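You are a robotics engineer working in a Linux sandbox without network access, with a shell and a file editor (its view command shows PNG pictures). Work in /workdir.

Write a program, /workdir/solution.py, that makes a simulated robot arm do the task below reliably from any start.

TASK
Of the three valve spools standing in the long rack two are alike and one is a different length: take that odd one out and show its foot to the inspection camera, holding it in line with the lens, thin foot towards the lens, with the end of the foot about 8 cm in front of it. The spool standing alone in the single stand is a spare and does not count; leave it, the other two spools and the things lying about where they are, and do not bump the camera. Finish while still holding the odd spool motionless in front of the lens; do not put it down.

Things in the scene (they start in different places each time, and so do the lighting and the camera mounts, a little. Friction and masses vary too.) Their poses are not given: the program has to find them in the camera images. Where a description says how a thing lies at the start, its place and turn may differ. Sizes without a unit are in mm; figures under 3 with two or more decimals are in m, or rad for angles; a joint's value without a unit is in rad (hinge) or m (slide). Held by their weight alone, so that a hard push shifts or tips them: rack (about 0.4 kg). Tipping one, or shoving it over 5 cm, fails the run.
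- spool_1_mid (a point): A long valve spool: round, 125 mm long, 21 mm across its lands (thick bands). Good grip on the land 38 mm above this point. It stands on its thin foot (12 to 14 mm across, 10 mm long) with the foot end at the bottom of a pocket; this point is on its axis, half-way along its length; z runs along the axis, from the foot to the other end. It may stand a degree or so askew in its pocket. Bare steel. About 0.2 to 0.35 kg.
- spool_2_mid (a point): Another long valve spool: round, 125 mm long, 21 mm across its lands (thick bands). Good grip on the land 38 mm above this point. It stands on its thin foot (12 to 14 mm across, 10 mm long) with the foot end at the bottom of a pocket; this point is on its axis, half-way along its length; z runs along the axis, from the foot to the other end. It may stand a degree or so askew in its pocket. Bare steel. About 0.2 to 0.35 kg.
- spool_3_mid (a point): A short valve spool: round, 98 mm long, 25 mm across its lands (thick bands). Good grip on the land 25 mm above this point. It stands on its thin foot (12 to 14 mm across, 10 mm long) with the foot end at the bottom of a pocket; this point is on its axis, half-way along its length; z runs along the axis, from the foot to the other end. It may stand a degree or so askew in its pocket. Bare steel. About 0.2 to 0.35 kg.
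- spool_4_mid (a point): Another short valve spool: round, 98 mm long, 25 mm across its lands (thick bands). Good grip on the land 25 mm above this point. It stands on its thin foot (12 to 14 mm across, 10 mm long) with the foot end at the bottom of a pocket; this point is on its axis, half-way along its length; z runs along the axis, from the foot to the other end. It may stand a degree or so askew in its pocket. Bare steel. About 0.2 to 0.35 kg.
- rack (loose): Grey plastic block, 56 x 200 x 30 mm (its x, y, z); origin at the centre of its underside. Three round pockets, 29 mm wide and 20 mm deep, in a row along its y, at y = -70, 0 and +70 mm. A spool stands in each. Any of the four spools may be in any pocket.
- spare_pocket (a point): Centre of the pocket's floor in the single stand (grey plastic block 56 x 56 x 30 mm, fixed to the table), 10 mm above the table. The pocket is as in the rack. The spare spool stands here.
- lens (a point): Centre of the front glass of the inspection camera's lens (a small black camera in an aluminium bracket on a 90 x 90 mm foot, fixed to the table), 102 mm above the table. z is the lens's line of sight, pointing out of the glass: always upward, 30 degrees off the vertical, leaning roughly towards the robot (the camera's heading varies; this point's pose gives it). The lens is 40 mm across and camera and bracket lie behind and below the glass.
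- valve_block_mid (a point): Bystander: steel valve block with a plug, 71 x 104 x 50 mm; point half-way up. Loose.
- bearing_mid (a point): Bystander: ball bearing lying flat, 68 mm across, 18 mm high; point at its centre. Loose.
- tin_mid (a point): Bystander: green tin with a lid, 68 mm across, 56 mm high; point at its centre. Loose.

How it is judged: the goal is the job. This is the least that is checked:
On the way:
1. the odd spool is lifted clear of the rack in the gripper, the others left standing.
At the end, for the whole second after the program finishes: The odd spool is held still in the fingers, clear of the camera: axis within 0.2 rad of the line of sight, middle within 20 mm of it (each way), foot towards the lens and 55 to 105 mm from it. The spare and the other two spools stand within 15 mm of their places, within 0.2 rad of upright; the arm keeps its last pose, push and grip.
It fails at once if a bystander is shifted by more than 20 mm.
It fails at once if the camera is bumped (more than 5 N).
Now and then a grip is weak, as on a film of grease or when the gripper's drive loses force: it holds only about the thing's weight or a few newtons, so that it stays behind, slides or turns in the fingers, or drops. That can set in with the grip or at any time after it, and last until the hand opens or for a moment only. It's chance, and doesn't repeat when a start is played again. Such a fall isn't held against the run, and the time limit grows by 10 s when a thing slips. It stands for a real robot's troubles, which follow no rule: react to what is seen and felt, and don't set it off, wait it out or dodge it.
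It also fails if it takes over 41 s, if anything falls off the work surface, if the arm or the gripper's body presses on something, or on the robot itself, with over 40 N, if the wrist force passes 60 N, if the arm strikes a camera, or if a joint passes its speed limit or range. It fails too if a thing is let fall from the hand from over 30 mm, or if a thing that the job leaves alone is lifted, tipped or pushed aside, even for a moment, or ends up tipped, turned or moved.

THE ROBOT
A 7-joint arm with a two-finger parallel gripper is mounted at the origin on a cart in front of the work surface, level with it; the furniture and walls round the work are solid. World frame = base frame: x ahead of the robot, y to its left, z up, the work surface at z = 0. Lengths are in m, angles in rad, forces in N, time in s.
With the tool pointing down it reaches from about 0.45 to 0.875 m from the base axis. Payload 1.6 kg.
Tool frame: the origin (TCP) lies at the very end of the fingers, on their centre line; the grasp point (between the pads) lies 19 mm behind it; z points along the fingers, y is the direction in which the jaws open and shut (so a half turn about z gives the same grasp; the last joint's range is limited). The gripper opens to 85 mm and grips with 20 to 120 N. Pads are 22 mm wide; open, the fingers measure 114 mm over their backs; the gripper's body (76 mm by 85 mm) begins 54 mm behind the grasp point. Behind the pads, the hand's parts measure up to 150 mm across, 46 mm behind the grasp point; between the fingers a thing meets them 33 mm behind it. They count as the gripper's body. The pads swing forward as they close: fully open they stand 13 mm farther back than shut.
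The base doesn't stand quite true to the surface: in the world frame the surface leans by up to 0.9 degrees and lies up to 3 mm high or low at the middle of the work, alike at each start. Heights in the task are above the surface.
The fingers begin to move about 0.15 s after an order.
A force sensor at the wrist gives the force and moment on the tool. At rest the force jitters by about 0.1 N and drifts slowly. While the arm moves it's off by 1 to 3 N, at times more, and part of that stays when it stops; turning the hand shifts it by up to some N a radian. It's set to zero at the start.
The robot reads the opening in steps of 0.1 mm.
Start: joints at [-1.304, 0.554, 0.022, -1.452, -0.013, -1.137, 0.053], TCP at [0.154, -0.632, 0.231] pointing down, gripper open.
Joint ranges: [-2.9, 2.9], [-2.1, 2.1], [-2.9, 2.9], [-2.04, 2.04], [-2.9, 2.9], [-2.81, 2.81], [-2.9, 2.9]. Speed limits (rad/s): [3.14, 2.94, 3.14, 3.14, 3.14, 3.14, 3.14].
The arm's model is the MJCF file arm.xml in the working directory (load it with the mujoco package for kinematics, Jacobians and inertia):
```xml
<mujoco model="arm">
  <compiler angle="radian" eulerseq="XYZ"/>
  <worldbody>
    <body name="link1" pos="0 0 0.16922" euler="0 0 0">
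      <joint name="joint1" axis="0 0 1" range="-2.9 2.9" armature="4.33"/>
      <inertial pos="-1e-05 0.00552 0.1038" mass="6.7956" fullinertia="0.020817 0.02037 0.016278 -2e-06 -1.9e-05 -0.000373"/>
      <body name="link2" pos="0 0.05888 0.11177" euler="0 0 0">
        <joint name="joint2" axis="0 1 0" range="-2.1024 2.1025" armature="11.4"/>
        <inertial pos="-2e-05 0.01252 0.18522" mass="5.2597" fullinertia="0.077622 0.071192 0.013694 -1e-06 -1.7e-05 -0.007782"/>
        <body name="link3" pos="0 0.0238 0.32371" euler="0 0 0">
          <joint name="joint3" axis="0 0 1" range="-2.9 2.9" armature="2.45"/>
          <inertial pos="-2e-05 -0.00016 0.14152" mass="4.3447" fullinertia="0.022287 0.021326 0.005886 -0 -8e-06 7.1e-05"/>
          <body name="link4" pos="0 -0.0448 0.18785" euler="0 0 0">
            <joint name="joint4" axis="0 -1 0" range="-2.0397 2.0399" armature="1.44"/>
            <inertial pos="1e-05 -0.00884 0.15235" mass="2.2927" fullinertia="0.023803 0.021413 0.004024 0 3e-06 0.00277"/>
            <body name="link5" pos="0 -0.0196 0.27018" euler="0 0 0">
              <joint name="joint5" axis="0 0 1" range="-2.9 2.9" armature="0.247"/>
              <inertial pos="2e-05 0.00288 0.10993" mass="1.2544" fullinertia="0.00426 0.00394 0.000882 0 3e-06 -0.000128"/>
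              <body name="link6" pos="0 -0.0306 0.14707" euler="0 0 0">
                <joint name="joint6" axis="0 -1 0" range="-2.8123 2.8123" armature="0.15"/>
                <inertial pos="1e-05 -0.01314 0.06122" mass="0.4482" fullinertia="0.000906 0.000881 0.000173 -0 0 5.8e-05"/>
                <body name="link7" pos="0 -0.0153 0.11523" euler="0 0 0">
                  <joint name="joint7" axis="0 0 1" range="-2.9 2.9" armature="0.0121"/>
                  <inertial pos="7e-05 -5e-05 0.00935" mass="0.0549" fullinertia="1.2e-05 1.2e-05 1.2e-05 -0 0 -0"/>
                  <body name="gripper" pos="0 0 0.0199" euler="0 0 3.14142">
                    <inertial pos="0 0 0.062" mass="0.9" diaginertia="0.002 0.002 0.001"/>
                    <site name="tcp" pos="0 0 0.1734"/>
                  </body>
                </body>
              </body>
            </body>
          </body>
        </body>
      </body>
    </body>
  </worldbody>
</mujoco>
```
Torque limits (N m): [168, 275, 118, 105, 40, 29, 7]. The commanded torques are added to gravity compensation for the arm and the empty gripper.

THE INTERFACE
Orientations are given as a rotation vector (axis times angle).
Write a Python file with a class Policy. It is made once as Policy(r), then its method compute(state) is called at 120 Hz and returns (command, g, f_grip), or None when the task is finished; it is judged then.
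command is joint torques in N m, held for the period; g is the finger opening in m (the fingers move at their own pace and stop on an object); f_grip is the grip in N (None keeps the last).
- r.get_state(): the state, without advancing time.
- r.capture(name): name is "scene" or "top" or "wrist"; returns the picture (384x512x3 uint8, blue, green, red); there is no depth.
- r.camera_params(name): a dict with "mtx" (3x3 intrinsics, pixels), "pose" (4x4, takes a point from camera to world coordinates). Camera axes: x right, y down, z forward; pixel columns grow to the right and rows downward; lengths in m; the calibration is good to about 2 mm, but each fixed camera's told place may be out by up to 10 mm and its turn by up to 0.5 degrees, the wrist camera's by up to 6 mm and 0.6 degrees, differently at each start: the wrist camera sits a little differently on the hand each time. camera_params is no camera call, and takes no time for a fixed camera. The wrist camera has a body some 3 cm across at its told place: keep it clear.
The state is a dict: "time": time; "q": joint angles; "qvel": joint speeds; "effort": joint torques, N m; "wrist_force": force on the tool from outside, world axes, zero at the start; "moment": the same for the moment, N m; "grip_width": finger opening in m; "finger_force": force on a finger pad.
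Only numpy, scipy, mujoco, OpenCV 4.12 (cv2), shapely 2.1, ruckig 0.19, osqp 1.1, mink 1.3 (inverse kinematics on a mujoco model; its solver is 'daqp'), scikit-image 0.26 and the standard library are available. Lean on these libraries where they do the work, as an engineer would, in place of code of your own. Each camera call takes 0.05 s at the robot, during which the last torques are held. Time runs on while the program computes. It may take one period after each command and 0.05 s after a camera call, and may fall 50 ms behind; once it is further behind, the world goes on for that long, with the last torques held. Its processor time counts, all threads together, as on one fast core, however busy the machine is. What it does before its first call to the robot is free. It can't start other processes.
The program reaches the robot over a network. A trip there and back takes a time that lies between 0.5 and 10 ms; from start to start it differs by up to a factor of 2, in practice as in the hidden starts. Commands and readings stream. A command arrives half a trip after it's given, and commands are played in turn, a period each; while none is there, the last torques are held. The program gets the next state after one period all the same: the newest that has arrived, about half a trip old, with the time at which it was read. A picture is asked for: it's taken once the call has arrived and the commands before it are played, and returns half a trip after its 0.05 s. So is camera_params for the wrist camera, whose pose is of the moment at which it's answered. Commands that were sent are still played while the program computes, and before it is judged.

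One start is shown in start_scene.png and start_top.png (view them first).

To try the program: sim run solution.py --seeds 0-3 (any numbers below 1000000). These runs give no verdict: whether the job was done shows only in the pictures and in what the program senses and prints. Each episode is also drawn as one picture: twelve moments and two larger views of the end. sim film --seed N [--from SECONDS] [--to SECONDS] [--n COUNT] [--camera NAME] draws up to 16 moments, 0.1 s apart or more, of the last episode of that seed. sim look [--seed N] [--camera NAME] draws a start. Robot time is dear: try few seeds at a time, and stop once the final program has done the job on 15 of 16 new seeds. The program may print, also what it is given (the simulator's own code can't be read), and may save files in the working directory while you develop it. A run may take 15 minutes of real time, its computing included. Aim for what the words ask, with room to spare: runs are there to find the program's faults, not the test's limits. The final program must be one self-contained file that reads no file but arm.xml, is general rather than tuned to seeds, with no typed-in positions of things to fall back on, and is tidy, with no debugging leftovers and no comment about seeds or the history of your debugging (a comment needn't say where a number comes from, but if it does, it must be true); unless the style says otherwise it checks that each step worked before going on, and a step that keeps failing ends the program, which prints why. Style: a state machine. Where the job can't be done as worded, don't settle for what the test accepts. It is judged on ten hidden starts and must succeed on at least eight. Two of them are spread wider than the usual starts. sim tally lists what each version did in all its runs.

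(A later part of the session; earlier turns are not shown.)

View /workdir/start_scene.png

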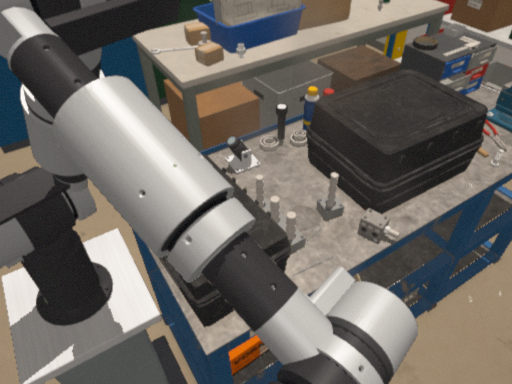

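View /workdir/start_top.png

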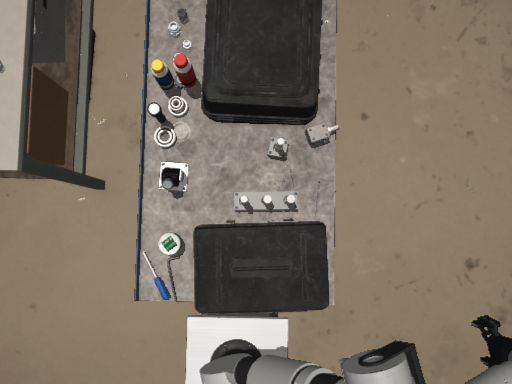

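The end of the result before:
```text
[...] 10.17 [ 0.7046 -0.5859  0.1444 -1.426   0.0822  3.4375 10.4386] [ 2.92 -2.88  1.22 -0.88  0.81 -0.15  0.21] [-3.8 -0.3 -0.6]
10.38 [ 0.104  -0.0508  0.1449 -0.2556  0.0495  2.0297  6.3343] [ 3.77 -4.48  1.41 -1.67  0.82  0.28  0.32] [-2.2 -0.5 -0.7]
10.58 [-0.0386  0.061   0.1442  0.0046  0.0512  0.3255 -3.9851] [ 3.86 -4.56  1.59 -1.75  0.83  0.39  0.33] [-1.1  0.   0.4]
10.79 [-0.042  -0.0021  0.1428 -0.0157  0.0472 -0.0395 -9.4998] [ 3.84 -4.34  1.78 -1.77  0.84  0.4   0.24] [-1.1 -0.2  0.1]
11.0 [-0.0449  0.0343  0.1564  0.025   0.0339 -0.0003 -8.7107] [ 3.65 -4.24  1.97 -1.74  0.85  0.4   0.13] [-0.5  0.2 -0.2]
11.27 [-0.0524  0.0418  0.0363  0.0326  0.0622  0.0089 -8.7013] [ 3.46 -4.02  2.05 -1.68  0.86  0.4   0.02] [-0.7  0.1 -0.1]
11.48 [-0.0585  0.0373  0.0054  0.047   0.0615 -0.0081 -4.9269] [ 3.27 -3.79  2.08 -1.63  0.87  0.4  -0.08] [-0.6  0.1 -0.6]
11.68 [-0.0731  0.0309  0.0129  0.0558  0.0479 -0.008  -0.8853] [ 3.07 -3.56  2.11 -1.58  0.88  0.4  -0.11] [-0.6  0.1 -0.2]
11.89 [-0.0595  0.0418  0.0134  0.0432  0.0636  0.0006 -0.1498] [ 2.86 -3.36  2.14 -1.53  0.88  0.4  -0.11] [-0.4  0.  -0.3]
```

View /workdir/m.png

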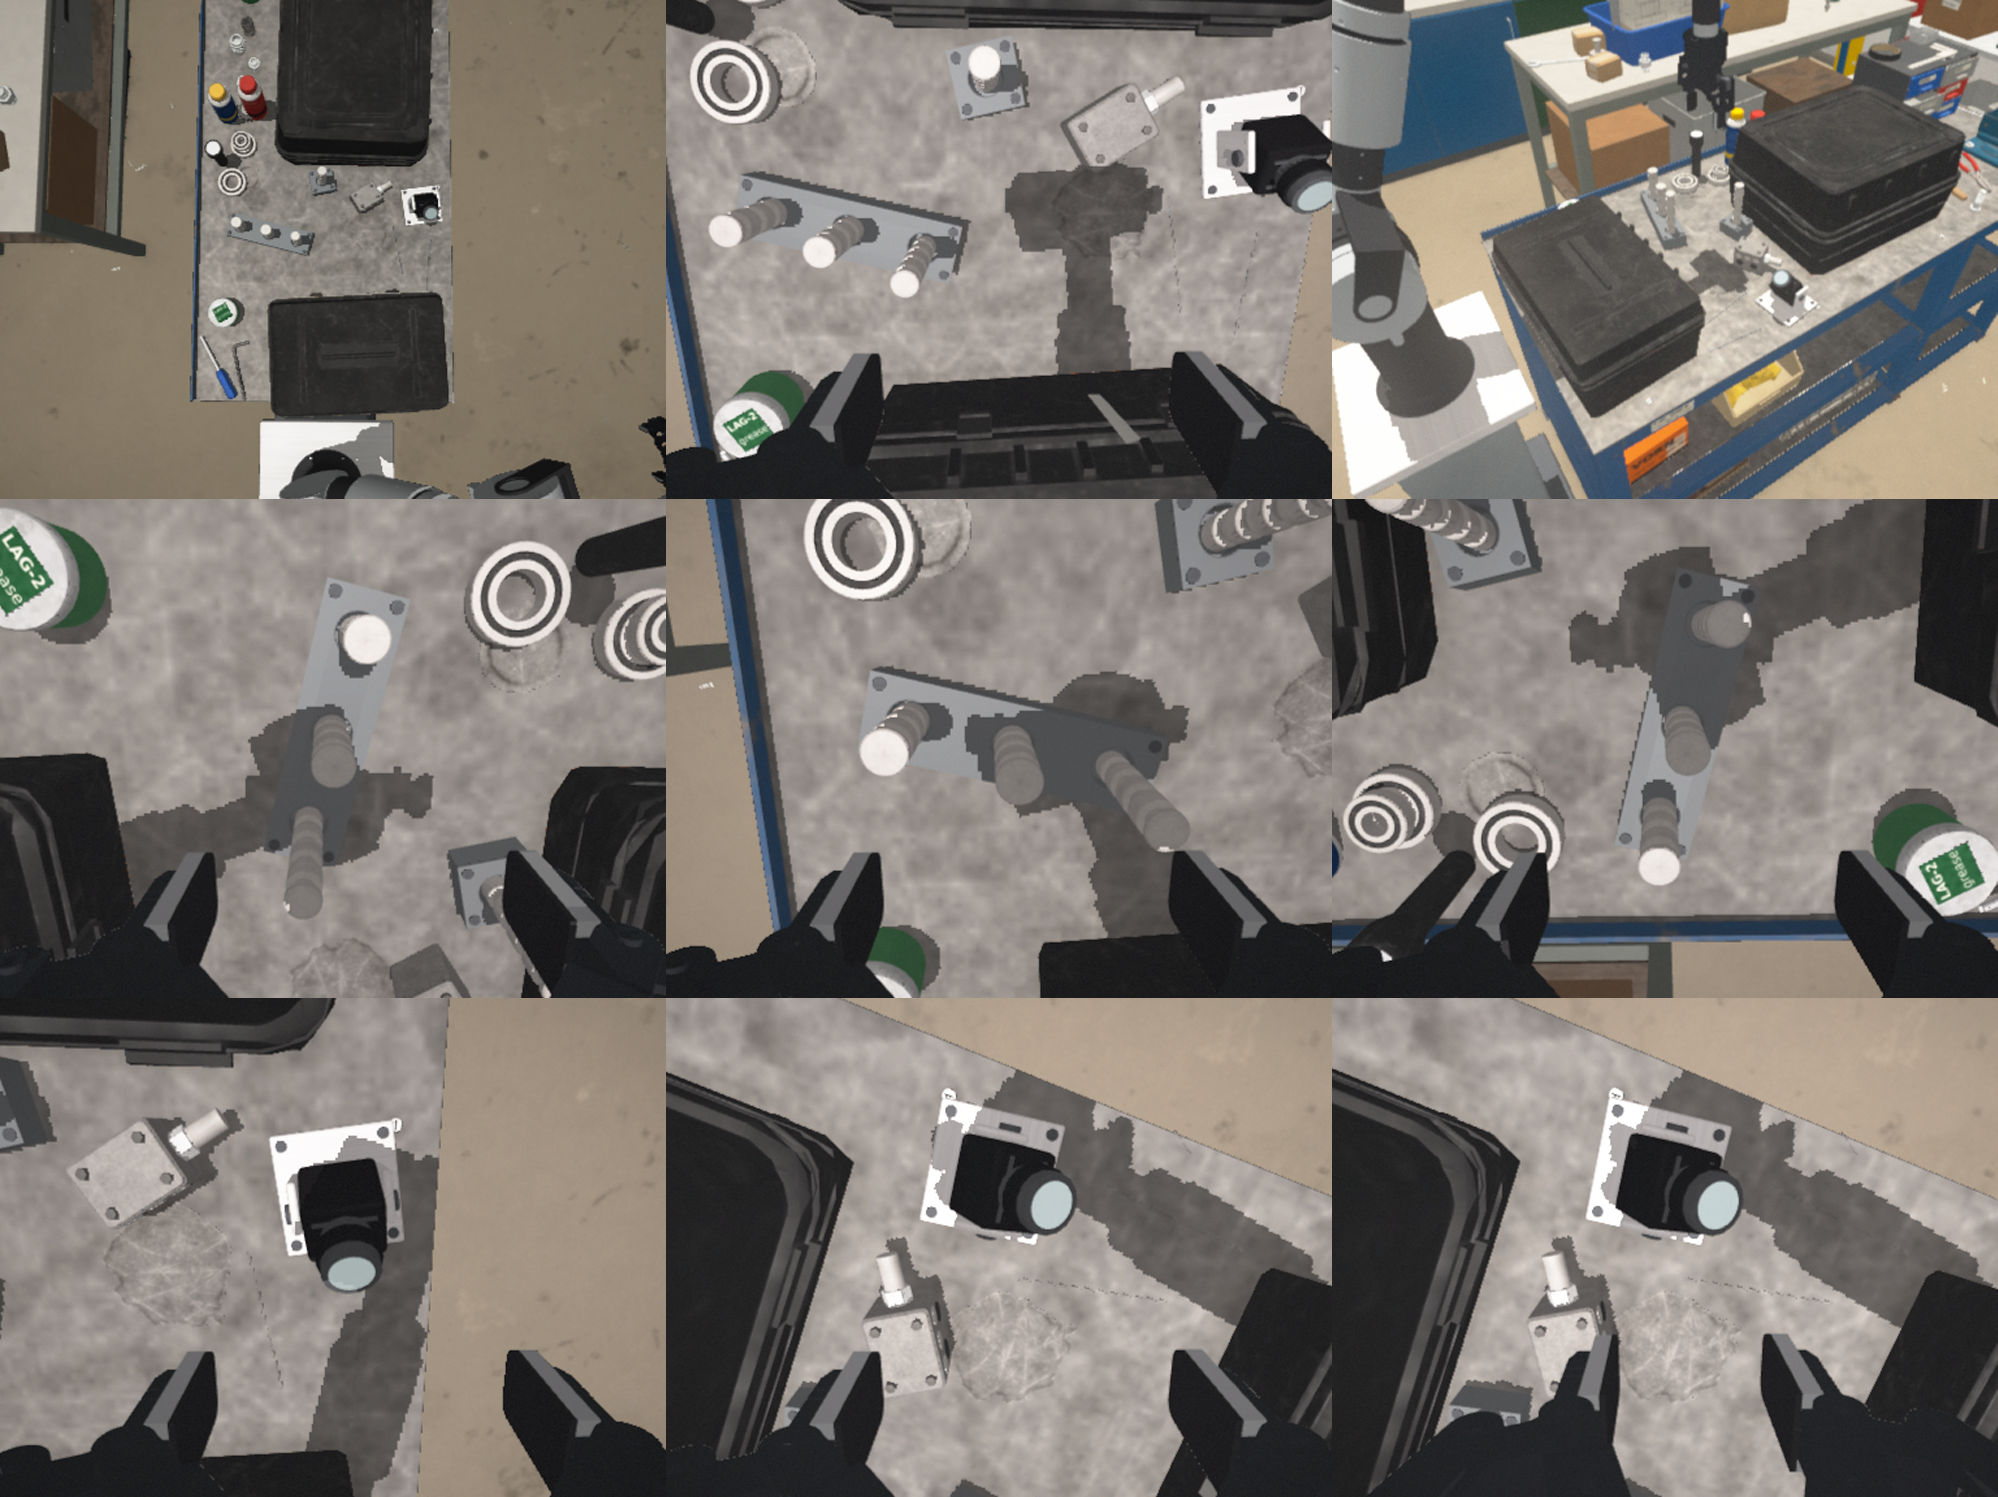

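```bash
cd /workdir; cat > dev/vis0.py <<'E'
import numpy as np,cv2
def rectify(s,c,half,res,im=None):
    Tc=np.linalg.inv(s['pose']); n=int(round(2*half/res))+1
    A=np.array([[res,0,c[0]-half],[0,res,c[1]-half],[0,0,c[2]],[0,0,1]])
    H=s['K']@Tc[:3]@A
    return cv2.warpPerspective(s['im'] if im is None else im,H,(n,n),flags=cv2.INTER_CUBIC|cv2.WARP_INVERSE_MAP)
E
python - <<'E'
import sys; sys.path.insert(0,'dev')
from vis0 import *; import pickle
S,L=pickle.load(open('data/t1.pkl','rb'))
r=[rectify(S[i],(0.605,0.145,0.03),0.125,0.0004) for i in (1,3,5)]
c=[rectify(S[i],(0.67,-0.23,z),0.125,0.0004) for i,z in ((6,0.008),(7,0.008),(7,0.102))]
cv2.imwrite('m.png',np.vstack([np.hstack(r),np.hstack(c)]))
E
```

View /workdir/m.png

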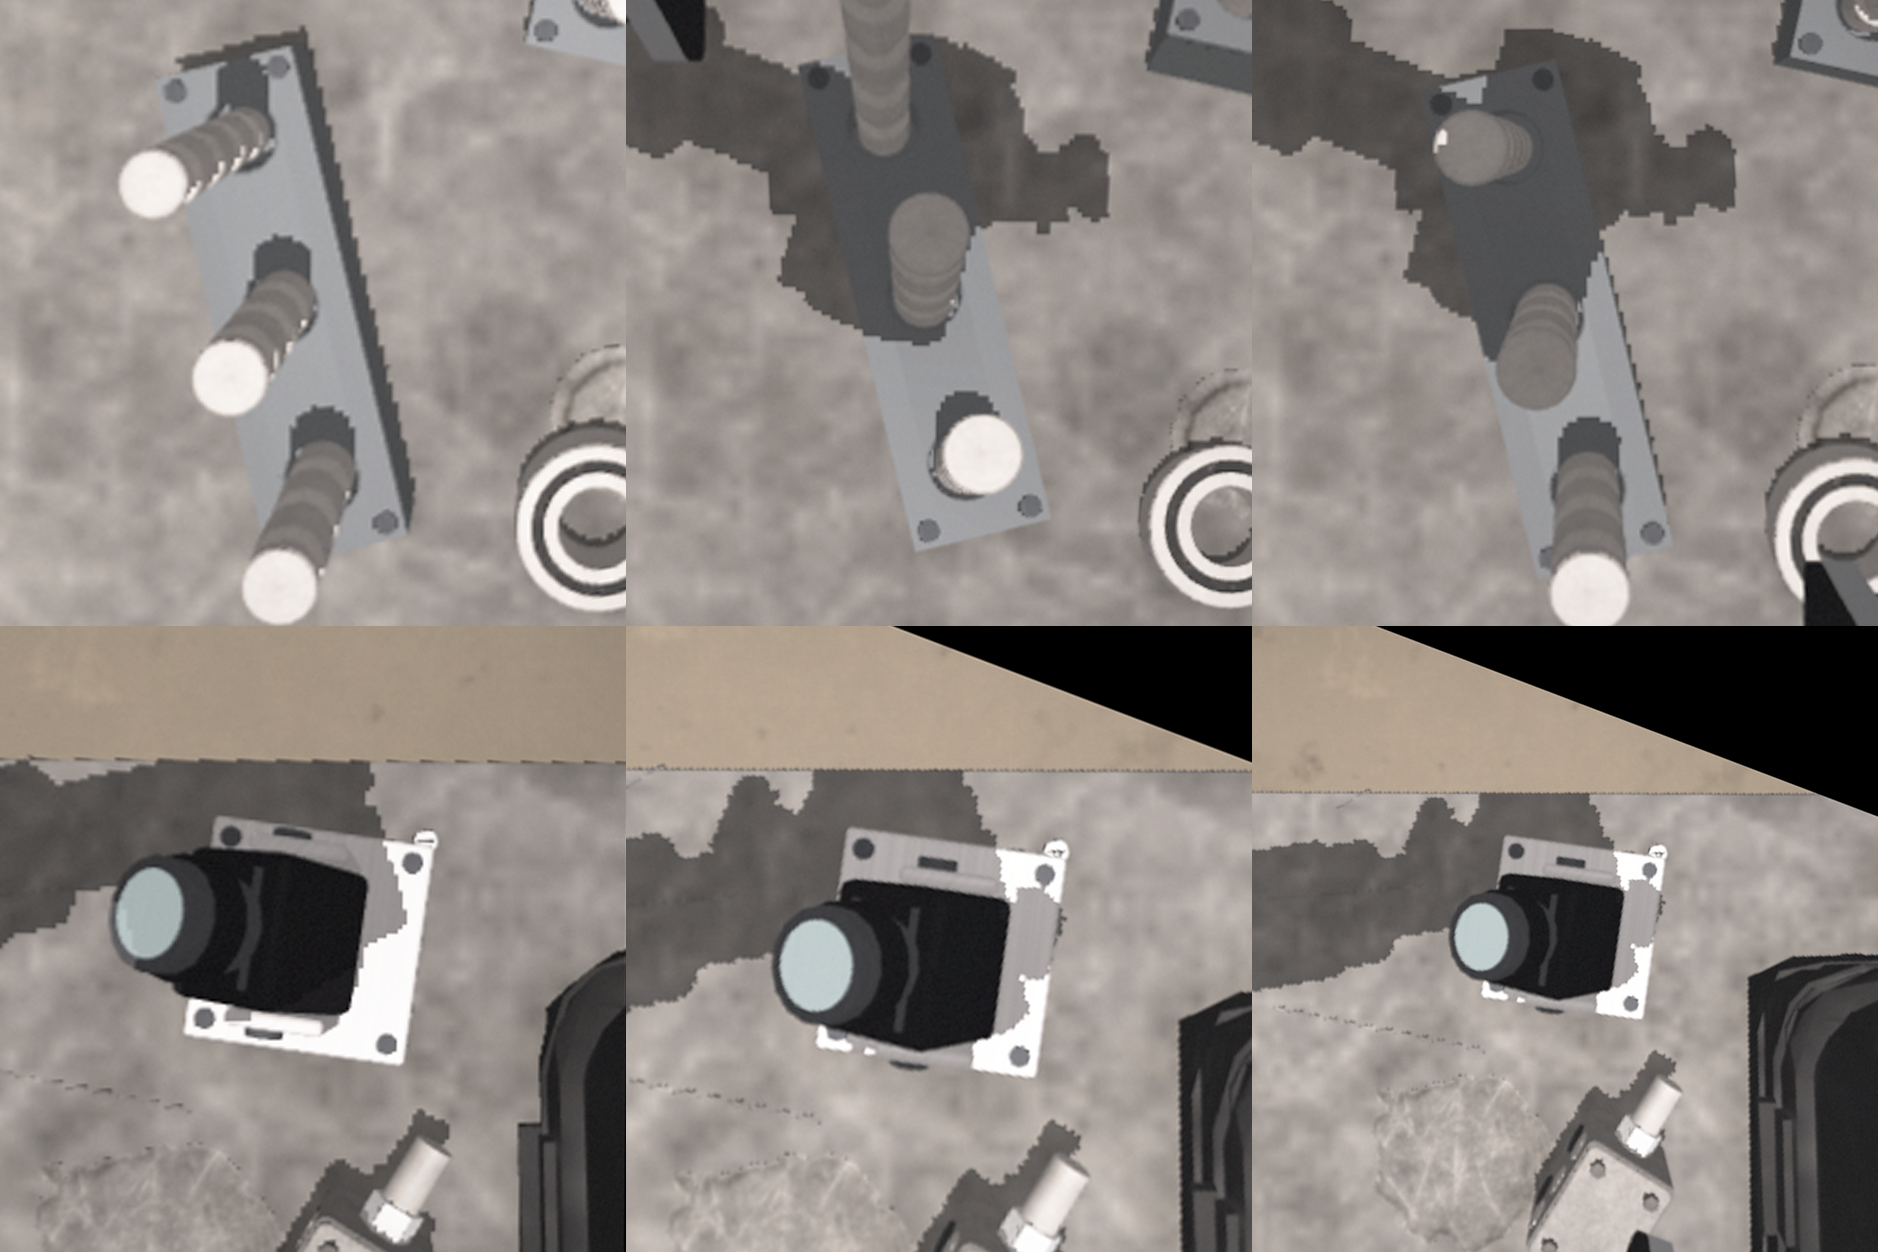

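```bash
cd /workdir; python - <<'E'
import sys; sys.path.insert(0,'dev')
from vis0 import *; import pickle
np.set_printoptions(precision=3,suppress=True)
S,L=pickle.load(open('data/t1.pkl','rb'))
def tri(obs):
    A=np.zeros((3,3));b=np.zeros(3)
    for i,(u,v) in obs:
        s=S[i]; d=s['pose'][:3,:3]@np.linalg.solve(s['K'],[u,v,1]); d/=np.linalg.norm(d)
        P=np.eye(3)-np.outer(d,d);A+=P;b+=P@s['pose'][:3,3]
    return np.linalg.solve(A,b)
f=lambda x,y,c:((x-666*c)/1.3,y/1.3)
print('near',tri([(0,f(443,296,0)),(2,f(1698,312,2))]),tri([(0,f(270,305,0)),(2,f(1600,200,2))]))
print('far',tri([(0,f(424,145,0)),(2,f(1825,198,2))]),tri([(0,f(282,140,0)),(2,f(1738,148,2))]))
print('torch',tri([(0,f(213,149,0)),(2,f(1696,135,2))]))
print('can',tri([(0,f(247,83,0)),(2,f(1757,110,2))]))
E
```

```text
near [ 0.447 -0.248  0.137] [0.436 0.125 0.15 ]
far [ 0.769 -0.201  0.212] [0.795 0.101 0.164]
torch [0.784 0.26  0.129]
can [0.911 0.175 0.196]
```

```bash
cd /workdir; for s in $(seq 12 47); do sim look --seed $s --camera top >/dev/null; done; ls pics | wc -l; sim tally
python - <<'E'
import pickle,numpy as np,mujoco
np.set_printoptions(precision=3,suppress=True,linewidth=200)
S,L=pickle.load(open('data/t1.pkl','rb'))
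for j in range(7):
    v=L[:,8+j]; k=abs(v)>0.05
    if k.sum()<10: continue
    a=np.gradient(v)*120
    A=np.c_[np.sign(v),v,a,np.ones_like(v)][k]
    print(j,k.sum(),np.linalg.lstsq(A,L[k,29+j],rcond=None)[0])
def bp(s,u,v,z):
    d=s['pose'][:3,:3]@np.linalg.solve(s['K'],[u,v,1]);o=s['pose'][:3,3];return o+d*(z-o[2])/d[2]
for z in (0,0.02,0.05): print(bp(S[1],(1000-666)/1.3,28/1.3,z),bp(S[6],200/1.3,(1066-998)/1.3,z))
E
```

```text
52
version 1, dev/probe.py: 1 runs, on seeds 0; peak wrist force 0 N, highest fall 0 mm, largest shift of a thing to be left alone 0 mm
version 2, dev/run.py: 1 runs, on seeds 0; peak wrist force 2 N, highest fall 0 mm, largest shift of a thing to be left alone 0 mm
The program as it stands hasn't run.
0 578 [ 3.977  2.953  6.075 -0.032]
1 291 [ 5.043  0.375 15.713 -0.445]
3 454 [ 1.86  -0.155  2.075 -0.124]
5 503 [ 0.368  0.424  0.155 -0.044]
6 804 [ 0.112  0.148  0.013 -0.001]
[ 0.766  0.004 -0.   ] [ 0.753 -0.132  0.   ]
[0.763 0.004 0.02 ] [ 0.751 -0.137  0.02 ]
[0.758 0.004 0.05 ] [ 0.748 -0.145  0.05 ]
```

```bash
cd /workdir; cat > dev/p1_vision.py <<'E'
"""Take the odd valve spool out of the rack and show its foot to the inspection camera."""
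import itertools
from collections import namedtuple

import cv2
import mink
import mujoco
import numpy as np
import ruckig
from scipy.interpolate import CubicSpline
from scipy.optimize import least_squares
from scipy.spatial.transform import Rotation, Slerp

cv2.setNumThreads(1)
DT = 1 / 120

# ---------------------------------------------------------------- shapes of the things (m, rad)
Kind = namedtuple("Kind", "name length radius grip")    # grip: from the foot end to the gripped land
LONG = Kind("long", 0.125, 0.0105, 0.1005)
SHORT = Kind("short", 0.098, 0.0125, 0.074)
RACK_HALF, RACK_TOP = (0.028, 0.100), 0.030
POCKET_YS, POCKET_FLOOR = (-0.070, 0.0, 0.070), 0.010
RACK_BOLTS = np.array([(x, y, RACK_TOP) for x in (-0.021, 0.021) for y in (-0.093, 0.093)])
FOOT_HALF, FOOT_TOP = (0.045, 0.045), 0.008
FOOT_BOLTS = np.array([(x, y, FOOT_TOP) for x in (-0.037, 0.037) for y in (-0.037, 0.037)])
BOLT_RADIUS = 0.0042
LENS_IN_FOOT = np.array([-0.030, 0.0, 0.102])           # the foot's x points away from the robot
LENS_LEAN, GLASS_RADIUS = np.radians(30), 0.0145
WORK_AREA = np.array([(0.42, -0.33), (0.80, 0.36)])     # where things are looked for


# ---------------------------------------------------------------- geometry
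def frame(pos=(0, 0, 0), rotvec=(0, 0, 0)):
    T = np.eye(4)
    T[:3, :3] = cv2.Rodrigues(np.array(rotvec, float))[0]
    T[:3, 3] = pos
    return T


def flat(x, y, yaw, z=0.0):
    return frame((x, y, z), (0, 0, yaw))


def apply(T, points):
    return np.asarray(points) @ T[:3, :3].T + T[:3, 3]


def lens_frame(foot, offset=LENS_IN_FOOT):
    return foot @ frame(offset, (0, -LENS_LEAN, 0))


def spool_top(rack, pocket, kind):
    return rack @ frame((0, POCKET_YS[pocket], POCKET_FLOOR + kind.length))


# An outline is an array [2, n, 3]: points on edges, and the same points moved a little along them.
def circle(radius, centre=(0, 0, 0), n=32):
    a = np.linspace(0, 2 * np.pi, n, endpoint=False) + np.array([[0.0], [0.01]])
    return np.stack([radius * np.cos(a), radius * np.sin(a), 0 * a], -1) + centre


def segment(a, b, n):
    s = (np.arange(n) + np.array([[0.5], [0.51]]))[..., None] / n
    return np.array(a) * (1 - s) + np.array(b) * s


def plate(half, z, bolts=()):
    corners = [(sx * half[0], sy * half[1], z) for sx, sy in ((1, 1), (-1, 1), (-1, -1), (1, -1))]
    sides = [segment(a, b, int(np.linalg.norm(np.subtract(a, b)) / 0.005))
             for a, b in zip(corners, corners[1:] + corners[:1])]
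    return np.concatenate(sides + [circle(BOLT_RADIUS, bolt, 12) for bolt in bolts], 1)


# ---------------------------------------------------------------- vision
Match = namedtuple("Match", "score pixel")


class View:
    """A picture and its camera. Outlines are matched by edge direction alone, so that it does not
    matter whether a thing stands in light or in shadow."""

    def __init__(self, image, mtx, pose, tool=None):
        self.image, self.mtx, self.pose, self.tool = image, mtx, pose, tool
        self.grey = cv2.cvtColor(image, cv2.COLOR_BGR2GRAY).astype(np.float32)
        log = cv2.GaussianBlur(cv2.log(image.astype(np.float32) + 25), (3, 3), 0.6)
        gx, gy = (cv2.Scharr(log, -1, *d, scale=1 / 32) for d in ((1, 0), (0, 1)))
        xx, yy, xy = (cv2.transform(p, np.full((1, 3), 1 / 3)) for p in (gx * gx, gy * gy, gx * gy))
        norm = xx + yy + 0.025 ** 2
        self.edges = cv2.merge([(yy - xx) / norm, -2 * xy / norm])    # direction, as a doubled angle

    def project(self, points, pose=None):
        pose = self.pose if pose is None else pose
        p = (np.asarray(points) - pose[:3, 3]) @ (pose[:3, :3] @ self.mtx.T)
        return p[..., :2] / p[..., 2:]

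    def on_plane(self, pixel, origin, normal=(0, 0, 1)):
        """Where the rays through pixels meet a plane."""
        pixel = np.asarray(pixel, float)
        ray = np.append(pixel, np.ones_like(pixel[..., :1]), -1) @ np.linalg.inv(self.mtx).T
        ray, eye = ray @ self.pose[:3, :3].T, self.pose[:3, 3]
        return eye + ray * (np.dot(origin - eye, normal) / (ray @ normal))[..., None]

    def trace(self, outline):
        """Pixels of an outline given in the world, and its direction there as a doubled angle."""
        at, ahead = self.project(outline)
        dx, dy = np.moveaxis(ahead - at, -1, 0)
        return at, np.stack([dx * dx - dy * dy, 2 * dx * dy], -1) / (dx * dx + dy * dy + 1e-12)[..., None]

    def scores(self, outlines):
        """Agreement (-1 to 1) of the picture with each of a batch of outlines [2, batch, n, 3]."""
        at, direction = self.trace(outlines)
        seen = cv2.remap(self.edges, at.astype(np.float32), None, cv2.INTER_LINEAR)
        return (seen * direction).sum(-1).mean(-1)

    def score_map(self, outline, reach):
        """Agreement with one outline for all shifts of up to `reach` pixels (across, down)."""
        at, direction = self.trace(outline)
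        corner = np.floor(at.min(0)).astype(int)
        size = np.floor(at.max(0)).astype(int) - corner + 2
        stencil = np.zeros((size[1], size[0], 2), np.float32)
        for step in itertools.product((0, 1), repeat=2):
            cell = np.floor(at).astype(int) + step
            share = np.prod(1 - abs(at - cell), 1, keepdims=True) / len(at)
            np.add.at(stencil, tuple((cell - corner).T[::-1]), share * direction)
        shift = np.c_[np.eye(2), reach - corner]
        window = cv2.warpAffine(self.edges, shift, tuple(size + 2 * np.array(reach)), flags=cv2.INTER_NEAREST)
        return cv2.matchTemplate(window, stencil, cv2.TM_CCORR)

    def find(self, outline, place, slack):
        """Best match of an outline within `slack` metres of a frame; the pixel is its origin's."""
        reach = int(np.ceil(slack * self.mtx[0, 0] / np.linalg.norm(place[:3, 3] - self.pose[:3, 3])))
        scores = self.score_map(apply(place, outline), (reach + 1, reach + 1))
        _, best, _, (u, v) = cv2.minMaxLoc(scores[1:-1, 1:-1])
        fine = [np.clip((c - a) / max(2 * (2 * b - a - c), 1e-6), -0.5, 0.5)
                for a, b, c in (scores[v + 1, u:u + 3], scores[v:v + 3, u + 1])]
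        return Match(best, self.project(place[:3, 3]) + (u - reach, v - reach) + np.array(fine))

    def find_plate(self, outline, guess, slack, turn):
        """Score and frame of a flat outline that lies near a guess, turned by up to `turn`."""
        height = outline[0, 0, 2]
        lift, outline = frame((0, 0, height)), outline - (0, 0, height)
        places = [guess @ lift @ flat(0, 0, yaw) for yaw in np.arange(-turn, turn + 0.01, 0.02)]
        match, place = max(((self.find(outline, p, slack), p) for p in places), key=lambda m: m[0].score)
        place[:3, 3] = self.on_plane(match.pixel, place[:3, 3])
        return match.score, place @ np.linalg.inv(lift)

    def peaks(self, scores_of, height, count):
        """Pixels of the highest local maxima of a score picture within the work area."""
        is_peak = scores_of >= cv2.dilate(scores_of, np.ones((7, 7), np.uint8))
        pixels = np.argwhere(is_peak)[:, ::-1]
        xy = self.on_plane(pixels, np.array([0, 0, height]))[:, :2]
        pixels = pixels[((xy > WORK_AREA[0]) & (xy < WORK_AREA[1])).all(1)]
        return pixels[np.argsort(-scores_of[pixels[:, 1], pixels[:, 0]])[:count]]


def blobs(view, sigma):
    """High where the picture has a bright spot of about this radius in pixels; low at dark ones."""
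    log = np.log(view.grey + 25)
    return cv2.GaussianBlur(log, (0, 0), 0.6 * sigma) - cv2.GaussianBlur(log, (0, 0), 1.2 * sigma)


def spot_spool_tops(top):
    """Places of the round, bright spots of a spool's size in the top view, and how round they are."""
    height = POCKET_FLOOR + (LONG.length + SHORT.length) / 2
    origin = np.array([0, 0, height])
    found = []
    for point in top.on_plane(top.peaks(blobs(top, 4), height, 45), origin):
        match = max((top.find(circle(k.radius), frame(point), 0.003) for k in (LONG, SHORT)),
                    key=lambda m: m.score)
        found.append((*top.on_plane(match.pixel, origin), match.score))
    return np.array(found)[:, :3], np.array(found)[:, 3]


def spot_rack(top):
    """Rough frame of the rack in the top view: three spool tops in a row over the block's outline."""
    tops, roundness = spot_spool_tops(top)
    best = (0.0, None)
    for i, k in itertools.combinations(range(len(tops)), 2):
        row, middle = tops[k] - tops[i], (tops[k] + tops[i]) / 2
        if abs(np.linalg.norm(row) - np.ptp(POCKET_YS)) > 0.016:
            continue
        for j in np.flatnonzero(np.linalg.norm(tops - middle, axis=1) < 0.012):
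            yaw = np.arctan(-row[0] / (row[1] + 1e-9))
            guess = flat(*tops[[i, j, k], :2].mean(0), yaw)
            score, rack = top.find_plate(plate(RACK_HALF, RACK_TOP), guess, 0.008, 0.06)
            best = max(best, (score + roundness[[i, j, k]].min(), rack), key=lambda b: b[0])
    return best


def spot_camera(top):
    """Rough frame of the inspection camera's foot in the top view: a dark body on a square plate."""
    best = (0.0, None)
    darkness = -blobs(top, 11)
    for u, v in top.peaks(darkness, 0.05, 6):
        x, y, _ = top.on_plane((u, v), np.array([0, 0, 0.05]))
        for yaw in np.arange(-0.7, 0.71, 0.14):
            score, foot = top.find_plate(plate(FOOT_HALF, FOOT_TOP), flat(x, y, yaw), 0.02, 0.0)
            glass = top.find(circle(GLASS_RADIUS), lens_frame(foot), 0.008)
            best = max(best, (score + glass.score, foot), key=lambda b: b[0])
    return best
E
cat > dev/test_top.py <<'E'
import sys; sys.path.insert(0,'dev')
from p1_vision import *; import pickle,time
S,L=pickle.load(open('data/t1.pkl','rb'))
out=[]
for f in ['start_top.png']+[f'pics/look_{i}.png' for i in [1,2,3,4]+list(range(7,51))]:
    im=cv2.imread(f); t=time.process_time(); v=View(im,S[0]['K'],S[0]['pose']); t1=time.process_time()
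    a,rack=spot_rack(v); t2=time.process_time(); b,foot=spot_camera(v); t3=time.process_time()
    yaw=lambda T:np.degrees(np.arctan2(T[1,0],T[0,0]))
    print(f,'%.2f %.2f'%(a,b),rack[:2,3].round(3),round(yaw(rack)),foot[:2,3].round(3),round(yaw(foot)),'%.3f %.3f %.3f'%(t1-t,t2-t1,t3-t2))
    im=cv2.resize(im,None,fx=1.3,fy=1.3)
    for o in (apply(rack,plate(RACK_HALF,RACK_TOP)),apply(foot,plate(FOOT_HALF,FOOT_TOP)),apply(lens_frame(foot),circle(GLASS_RADIUS,n=8))):
        for p in v.project(o[0]): im[int((p[1]+.5)*1.3),int((p[0]+.5)*1.3)]=(0,0,255)
    out.append(im[130:320,180:460])
cv2.imwrite('m.png',np.vstack([np.hstack(out[k:k+7]) for k in range(0,49,7)]))
E
python dev/test_top.py
```

View /workdir/m.png

```text
start_top.png 1.35 1.26 [ 0.539 -0.041] 0 [0.617 0.248] 0 0.008 0.093 0.086
pics/look_1.png 1.39 1.44 [0.599 0.136] -14 [ 0.677 -0.23 ] 8 0.005 0.104 0.086
pics/look_2.png 1.44 1.50 [ 0.541 -0.049] -1 [0.679 0.085] 0 0.003 0.069 0.083
pics/look_3.png 1.14 1.39 [0.526 0.179] -6 [ 0.572 -0.15 ] -16 0.004 0.065 0.084
pics/look_4.png 1.31 1.29 [ 0.56  -0.103] -8 [0.54  0.199] -8 0.003 0.071 0.085
pics/look_7.png 1.45 1.41 [ 0.602 -0.15 ] 2 [0.591 0.107] 0 0.004 0.062 0.092
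pics/look_8.png 1.27 1.30 [ 0.545 -0.146] 7 [0.603 0.181] 0 0.004 0.072 0.087
pics/look_9.png 1.25 1.41 [0.535 0.125] 18 [ 0.59  -0.187] -8 0.003 0.104 0.087
pics/look_10.png 1.34 1.37 [ 0.56  -0.042] -16 [0.586 0.183] -16 0.004 0.070 0.087
pics/look_11.png 1.40 1.48 [0.627 0.201] -7 [ 0.646 -0.187] 0 0.003 0.086 0.085
pics/look_12.png 1.29 1.48 [ 0.547 -0.113] 13 [0.597 0.167] 16 0.004 0.068 0.088
pics/look_13.png 1.38 1.54 [ 0.558 -0.142] 0 [0.664 0.143] 16 0.003 0.058 0.087
pics/look_14.png 1.43 1.62 [0.509 0.142] 2 [ 0.557 -0.215] -16 0.004 0.087 0.089
pics/look_15.png 1.38 1.33 [ 0.586 -0.137] -11 [0.582 0.168] -16 0.003 0.054 0.087
pics/look_16.png 1.26 1.45 [ 0.644 -0.166] 20 [0.643 0.091] -8 0.003 0.060 0.088
pics/look_17.png 1.35 1.43 [0.529 0.118] 24 [ 0.667 -0.114] -16 0.003 0.073 0.087
pics/look_18.png 1.39 1.32 [0.6   0.183] 14 [ 0.606 -0.176] 0 0.004 0.093 0.085
pics/look_19.png 1.33 1.35 [ 0.544 -0.174] -3 [0.652 0.224] 16 0.003 0.070 0.085
pics/look_20.png 1.35 1.50 [ 0.626 -0.172] 5 [0.573 0.044] -16 0.004 0.078 0.085
pics/look_21.png 1.27 1.34 [ 0.523 -0.097] 3 [0.526 0.206] 8 0.003 0.057 0.085
pics/look_22.png 1.49 1.36 [ 0.576 -0.116] -11 [0.549 0.086] 0 0.004 0.058 0.088
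pics/look_23.png 1.26 1.50 [0.589 0.186] 14 [ 0.587 -0.033] -16 0.003 0.087 0.088
pics/look_24.png 1.25 1.42 [0.496 0.134] 3 [ 0.544 -0.138] -16 0.003 0.075 0.085
pics/look_25.png 1.39 1.30 [0.553 0.165] -12 [ 0.542 -0.162] 16 0.003 0.054 0.086
pics/look_26.png 1.41 1.43 [0.619 0.131] -20 [ 0.575 -0.085] -8 0.003 0.105 0.086
pics/look_27.png 1.36 1.46 [0.638 0.16 ] -4 [ 0.625 -0.214] -8 0.003 0.063 0.085
pics/look_28.png 1.38 1.31 [0.588 0.116] -19 [ 0.547 -0.082] 8 0.004 0.090 0.087
pics/look_29.png 1.41 1.34 [0.59  0.073] -16 [ 0.548 -0.217] -8 0.004 0.059 0.093
pics/look_30.png 1.46 1.39 [0.564 0.208] -13 [ 0.627 -0.086] 8 0.004 0.052 0.085
pics/look_31.png 1.41 1.48 [0.558 0.157] 6 [ 0.561 -0.174] 16 0.003 0.081 0.092
pics/look_32.png 1.16 1.41 [0.522 0.116] 1 [ 0.603 -0.214] 0 0.004 0.065 0.090
pics/look_33.png 1.41 1.45 [ 0.624 -0.021] 9 [0.546 0.178] 8 0.003 0.074 0.084
pics/look_34.png 1.41 1.36 [ 0.592 -0.112] -7 [0.653 0.246] -8 0.004 0.059 0.084
pics/look_35.png 1.26 1.20 [0.573 0.146] 5 [ 0.543 -0.199] -8 0.003 0.072 0.083
pics/look_36.png 1.37 1.38 [ 0.568 -0.083] 6 [0.531 0.134] 0 0.004 0.051 0.083
pics/look_37.png 1.41 1.52 [ 0.588 -0.128] -1 [0.65  0.152] 8 0.003 0.055 0.083
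pics/look_38.png 1.42 1.47 [0.583 0.129] 14 [ 0.563 -0.182] 0 0.004 0.080 0.084
pics/look_39.png 1.45 1.37 [0.621 0.102] -12 [ 0.554 -0.21 ] 16 0.003 0.081 0.084
pics/look_40.png 1.36 1.32 [ 0.634 -0.072] 31 [0.549 0.15 ] -16 0.003 0.088 0.084
pics/look_41.png 1.41 1.48 [0.539 0.025] 4 [ 0.551 -0.176] 0 0.003 0.067 0.084
pics/look_42.png 1.25 1.32 [ 0.539 -0.065] 1 [0.546 0.159] -8 0.004 0.088 0.085
pics/look_43.png 1.33 1.35 [0.607 0.08 ] -10 [ 0.564 -0.194] -8 0.003 0.079 0.083
pics/look_44.png 1.45 1.44 [0.58  0.161] 23 [ 0.526 -0.11 ] 0 0.003 0.087 0.084
pics/look_45.png 1.42 1.43 [0.568 0.051] 6 [ 0.548 -0.18 ] 16 0.002 0.068 0.083
pics/look_46.png 1.36 1.40 [ 0.661 -0.174] 8 [0.688 0.124] -8 0.003 0.062 0.083
pics/look_47.png 1.39 1.47 [0.534 0.114] 24 [ 0.604 -0.088] -8 0.002 0.102 0.083
pics/look_48.png 1.30 1.46 [ 0.545 -0.129] 1 [0.519 0.227] -16 0.004 0.070 0.085
pics/look_49.png 1.39 1.45 [0.528 0.158] 1 [ 0.659 -0.19 ] -16 0.003 0.069 0.083
pics/look_50.png 1.46 1.56 [0.574 0.176] -9 [ 0.657 -0.126] 8 0.003 0.067 0.085
```

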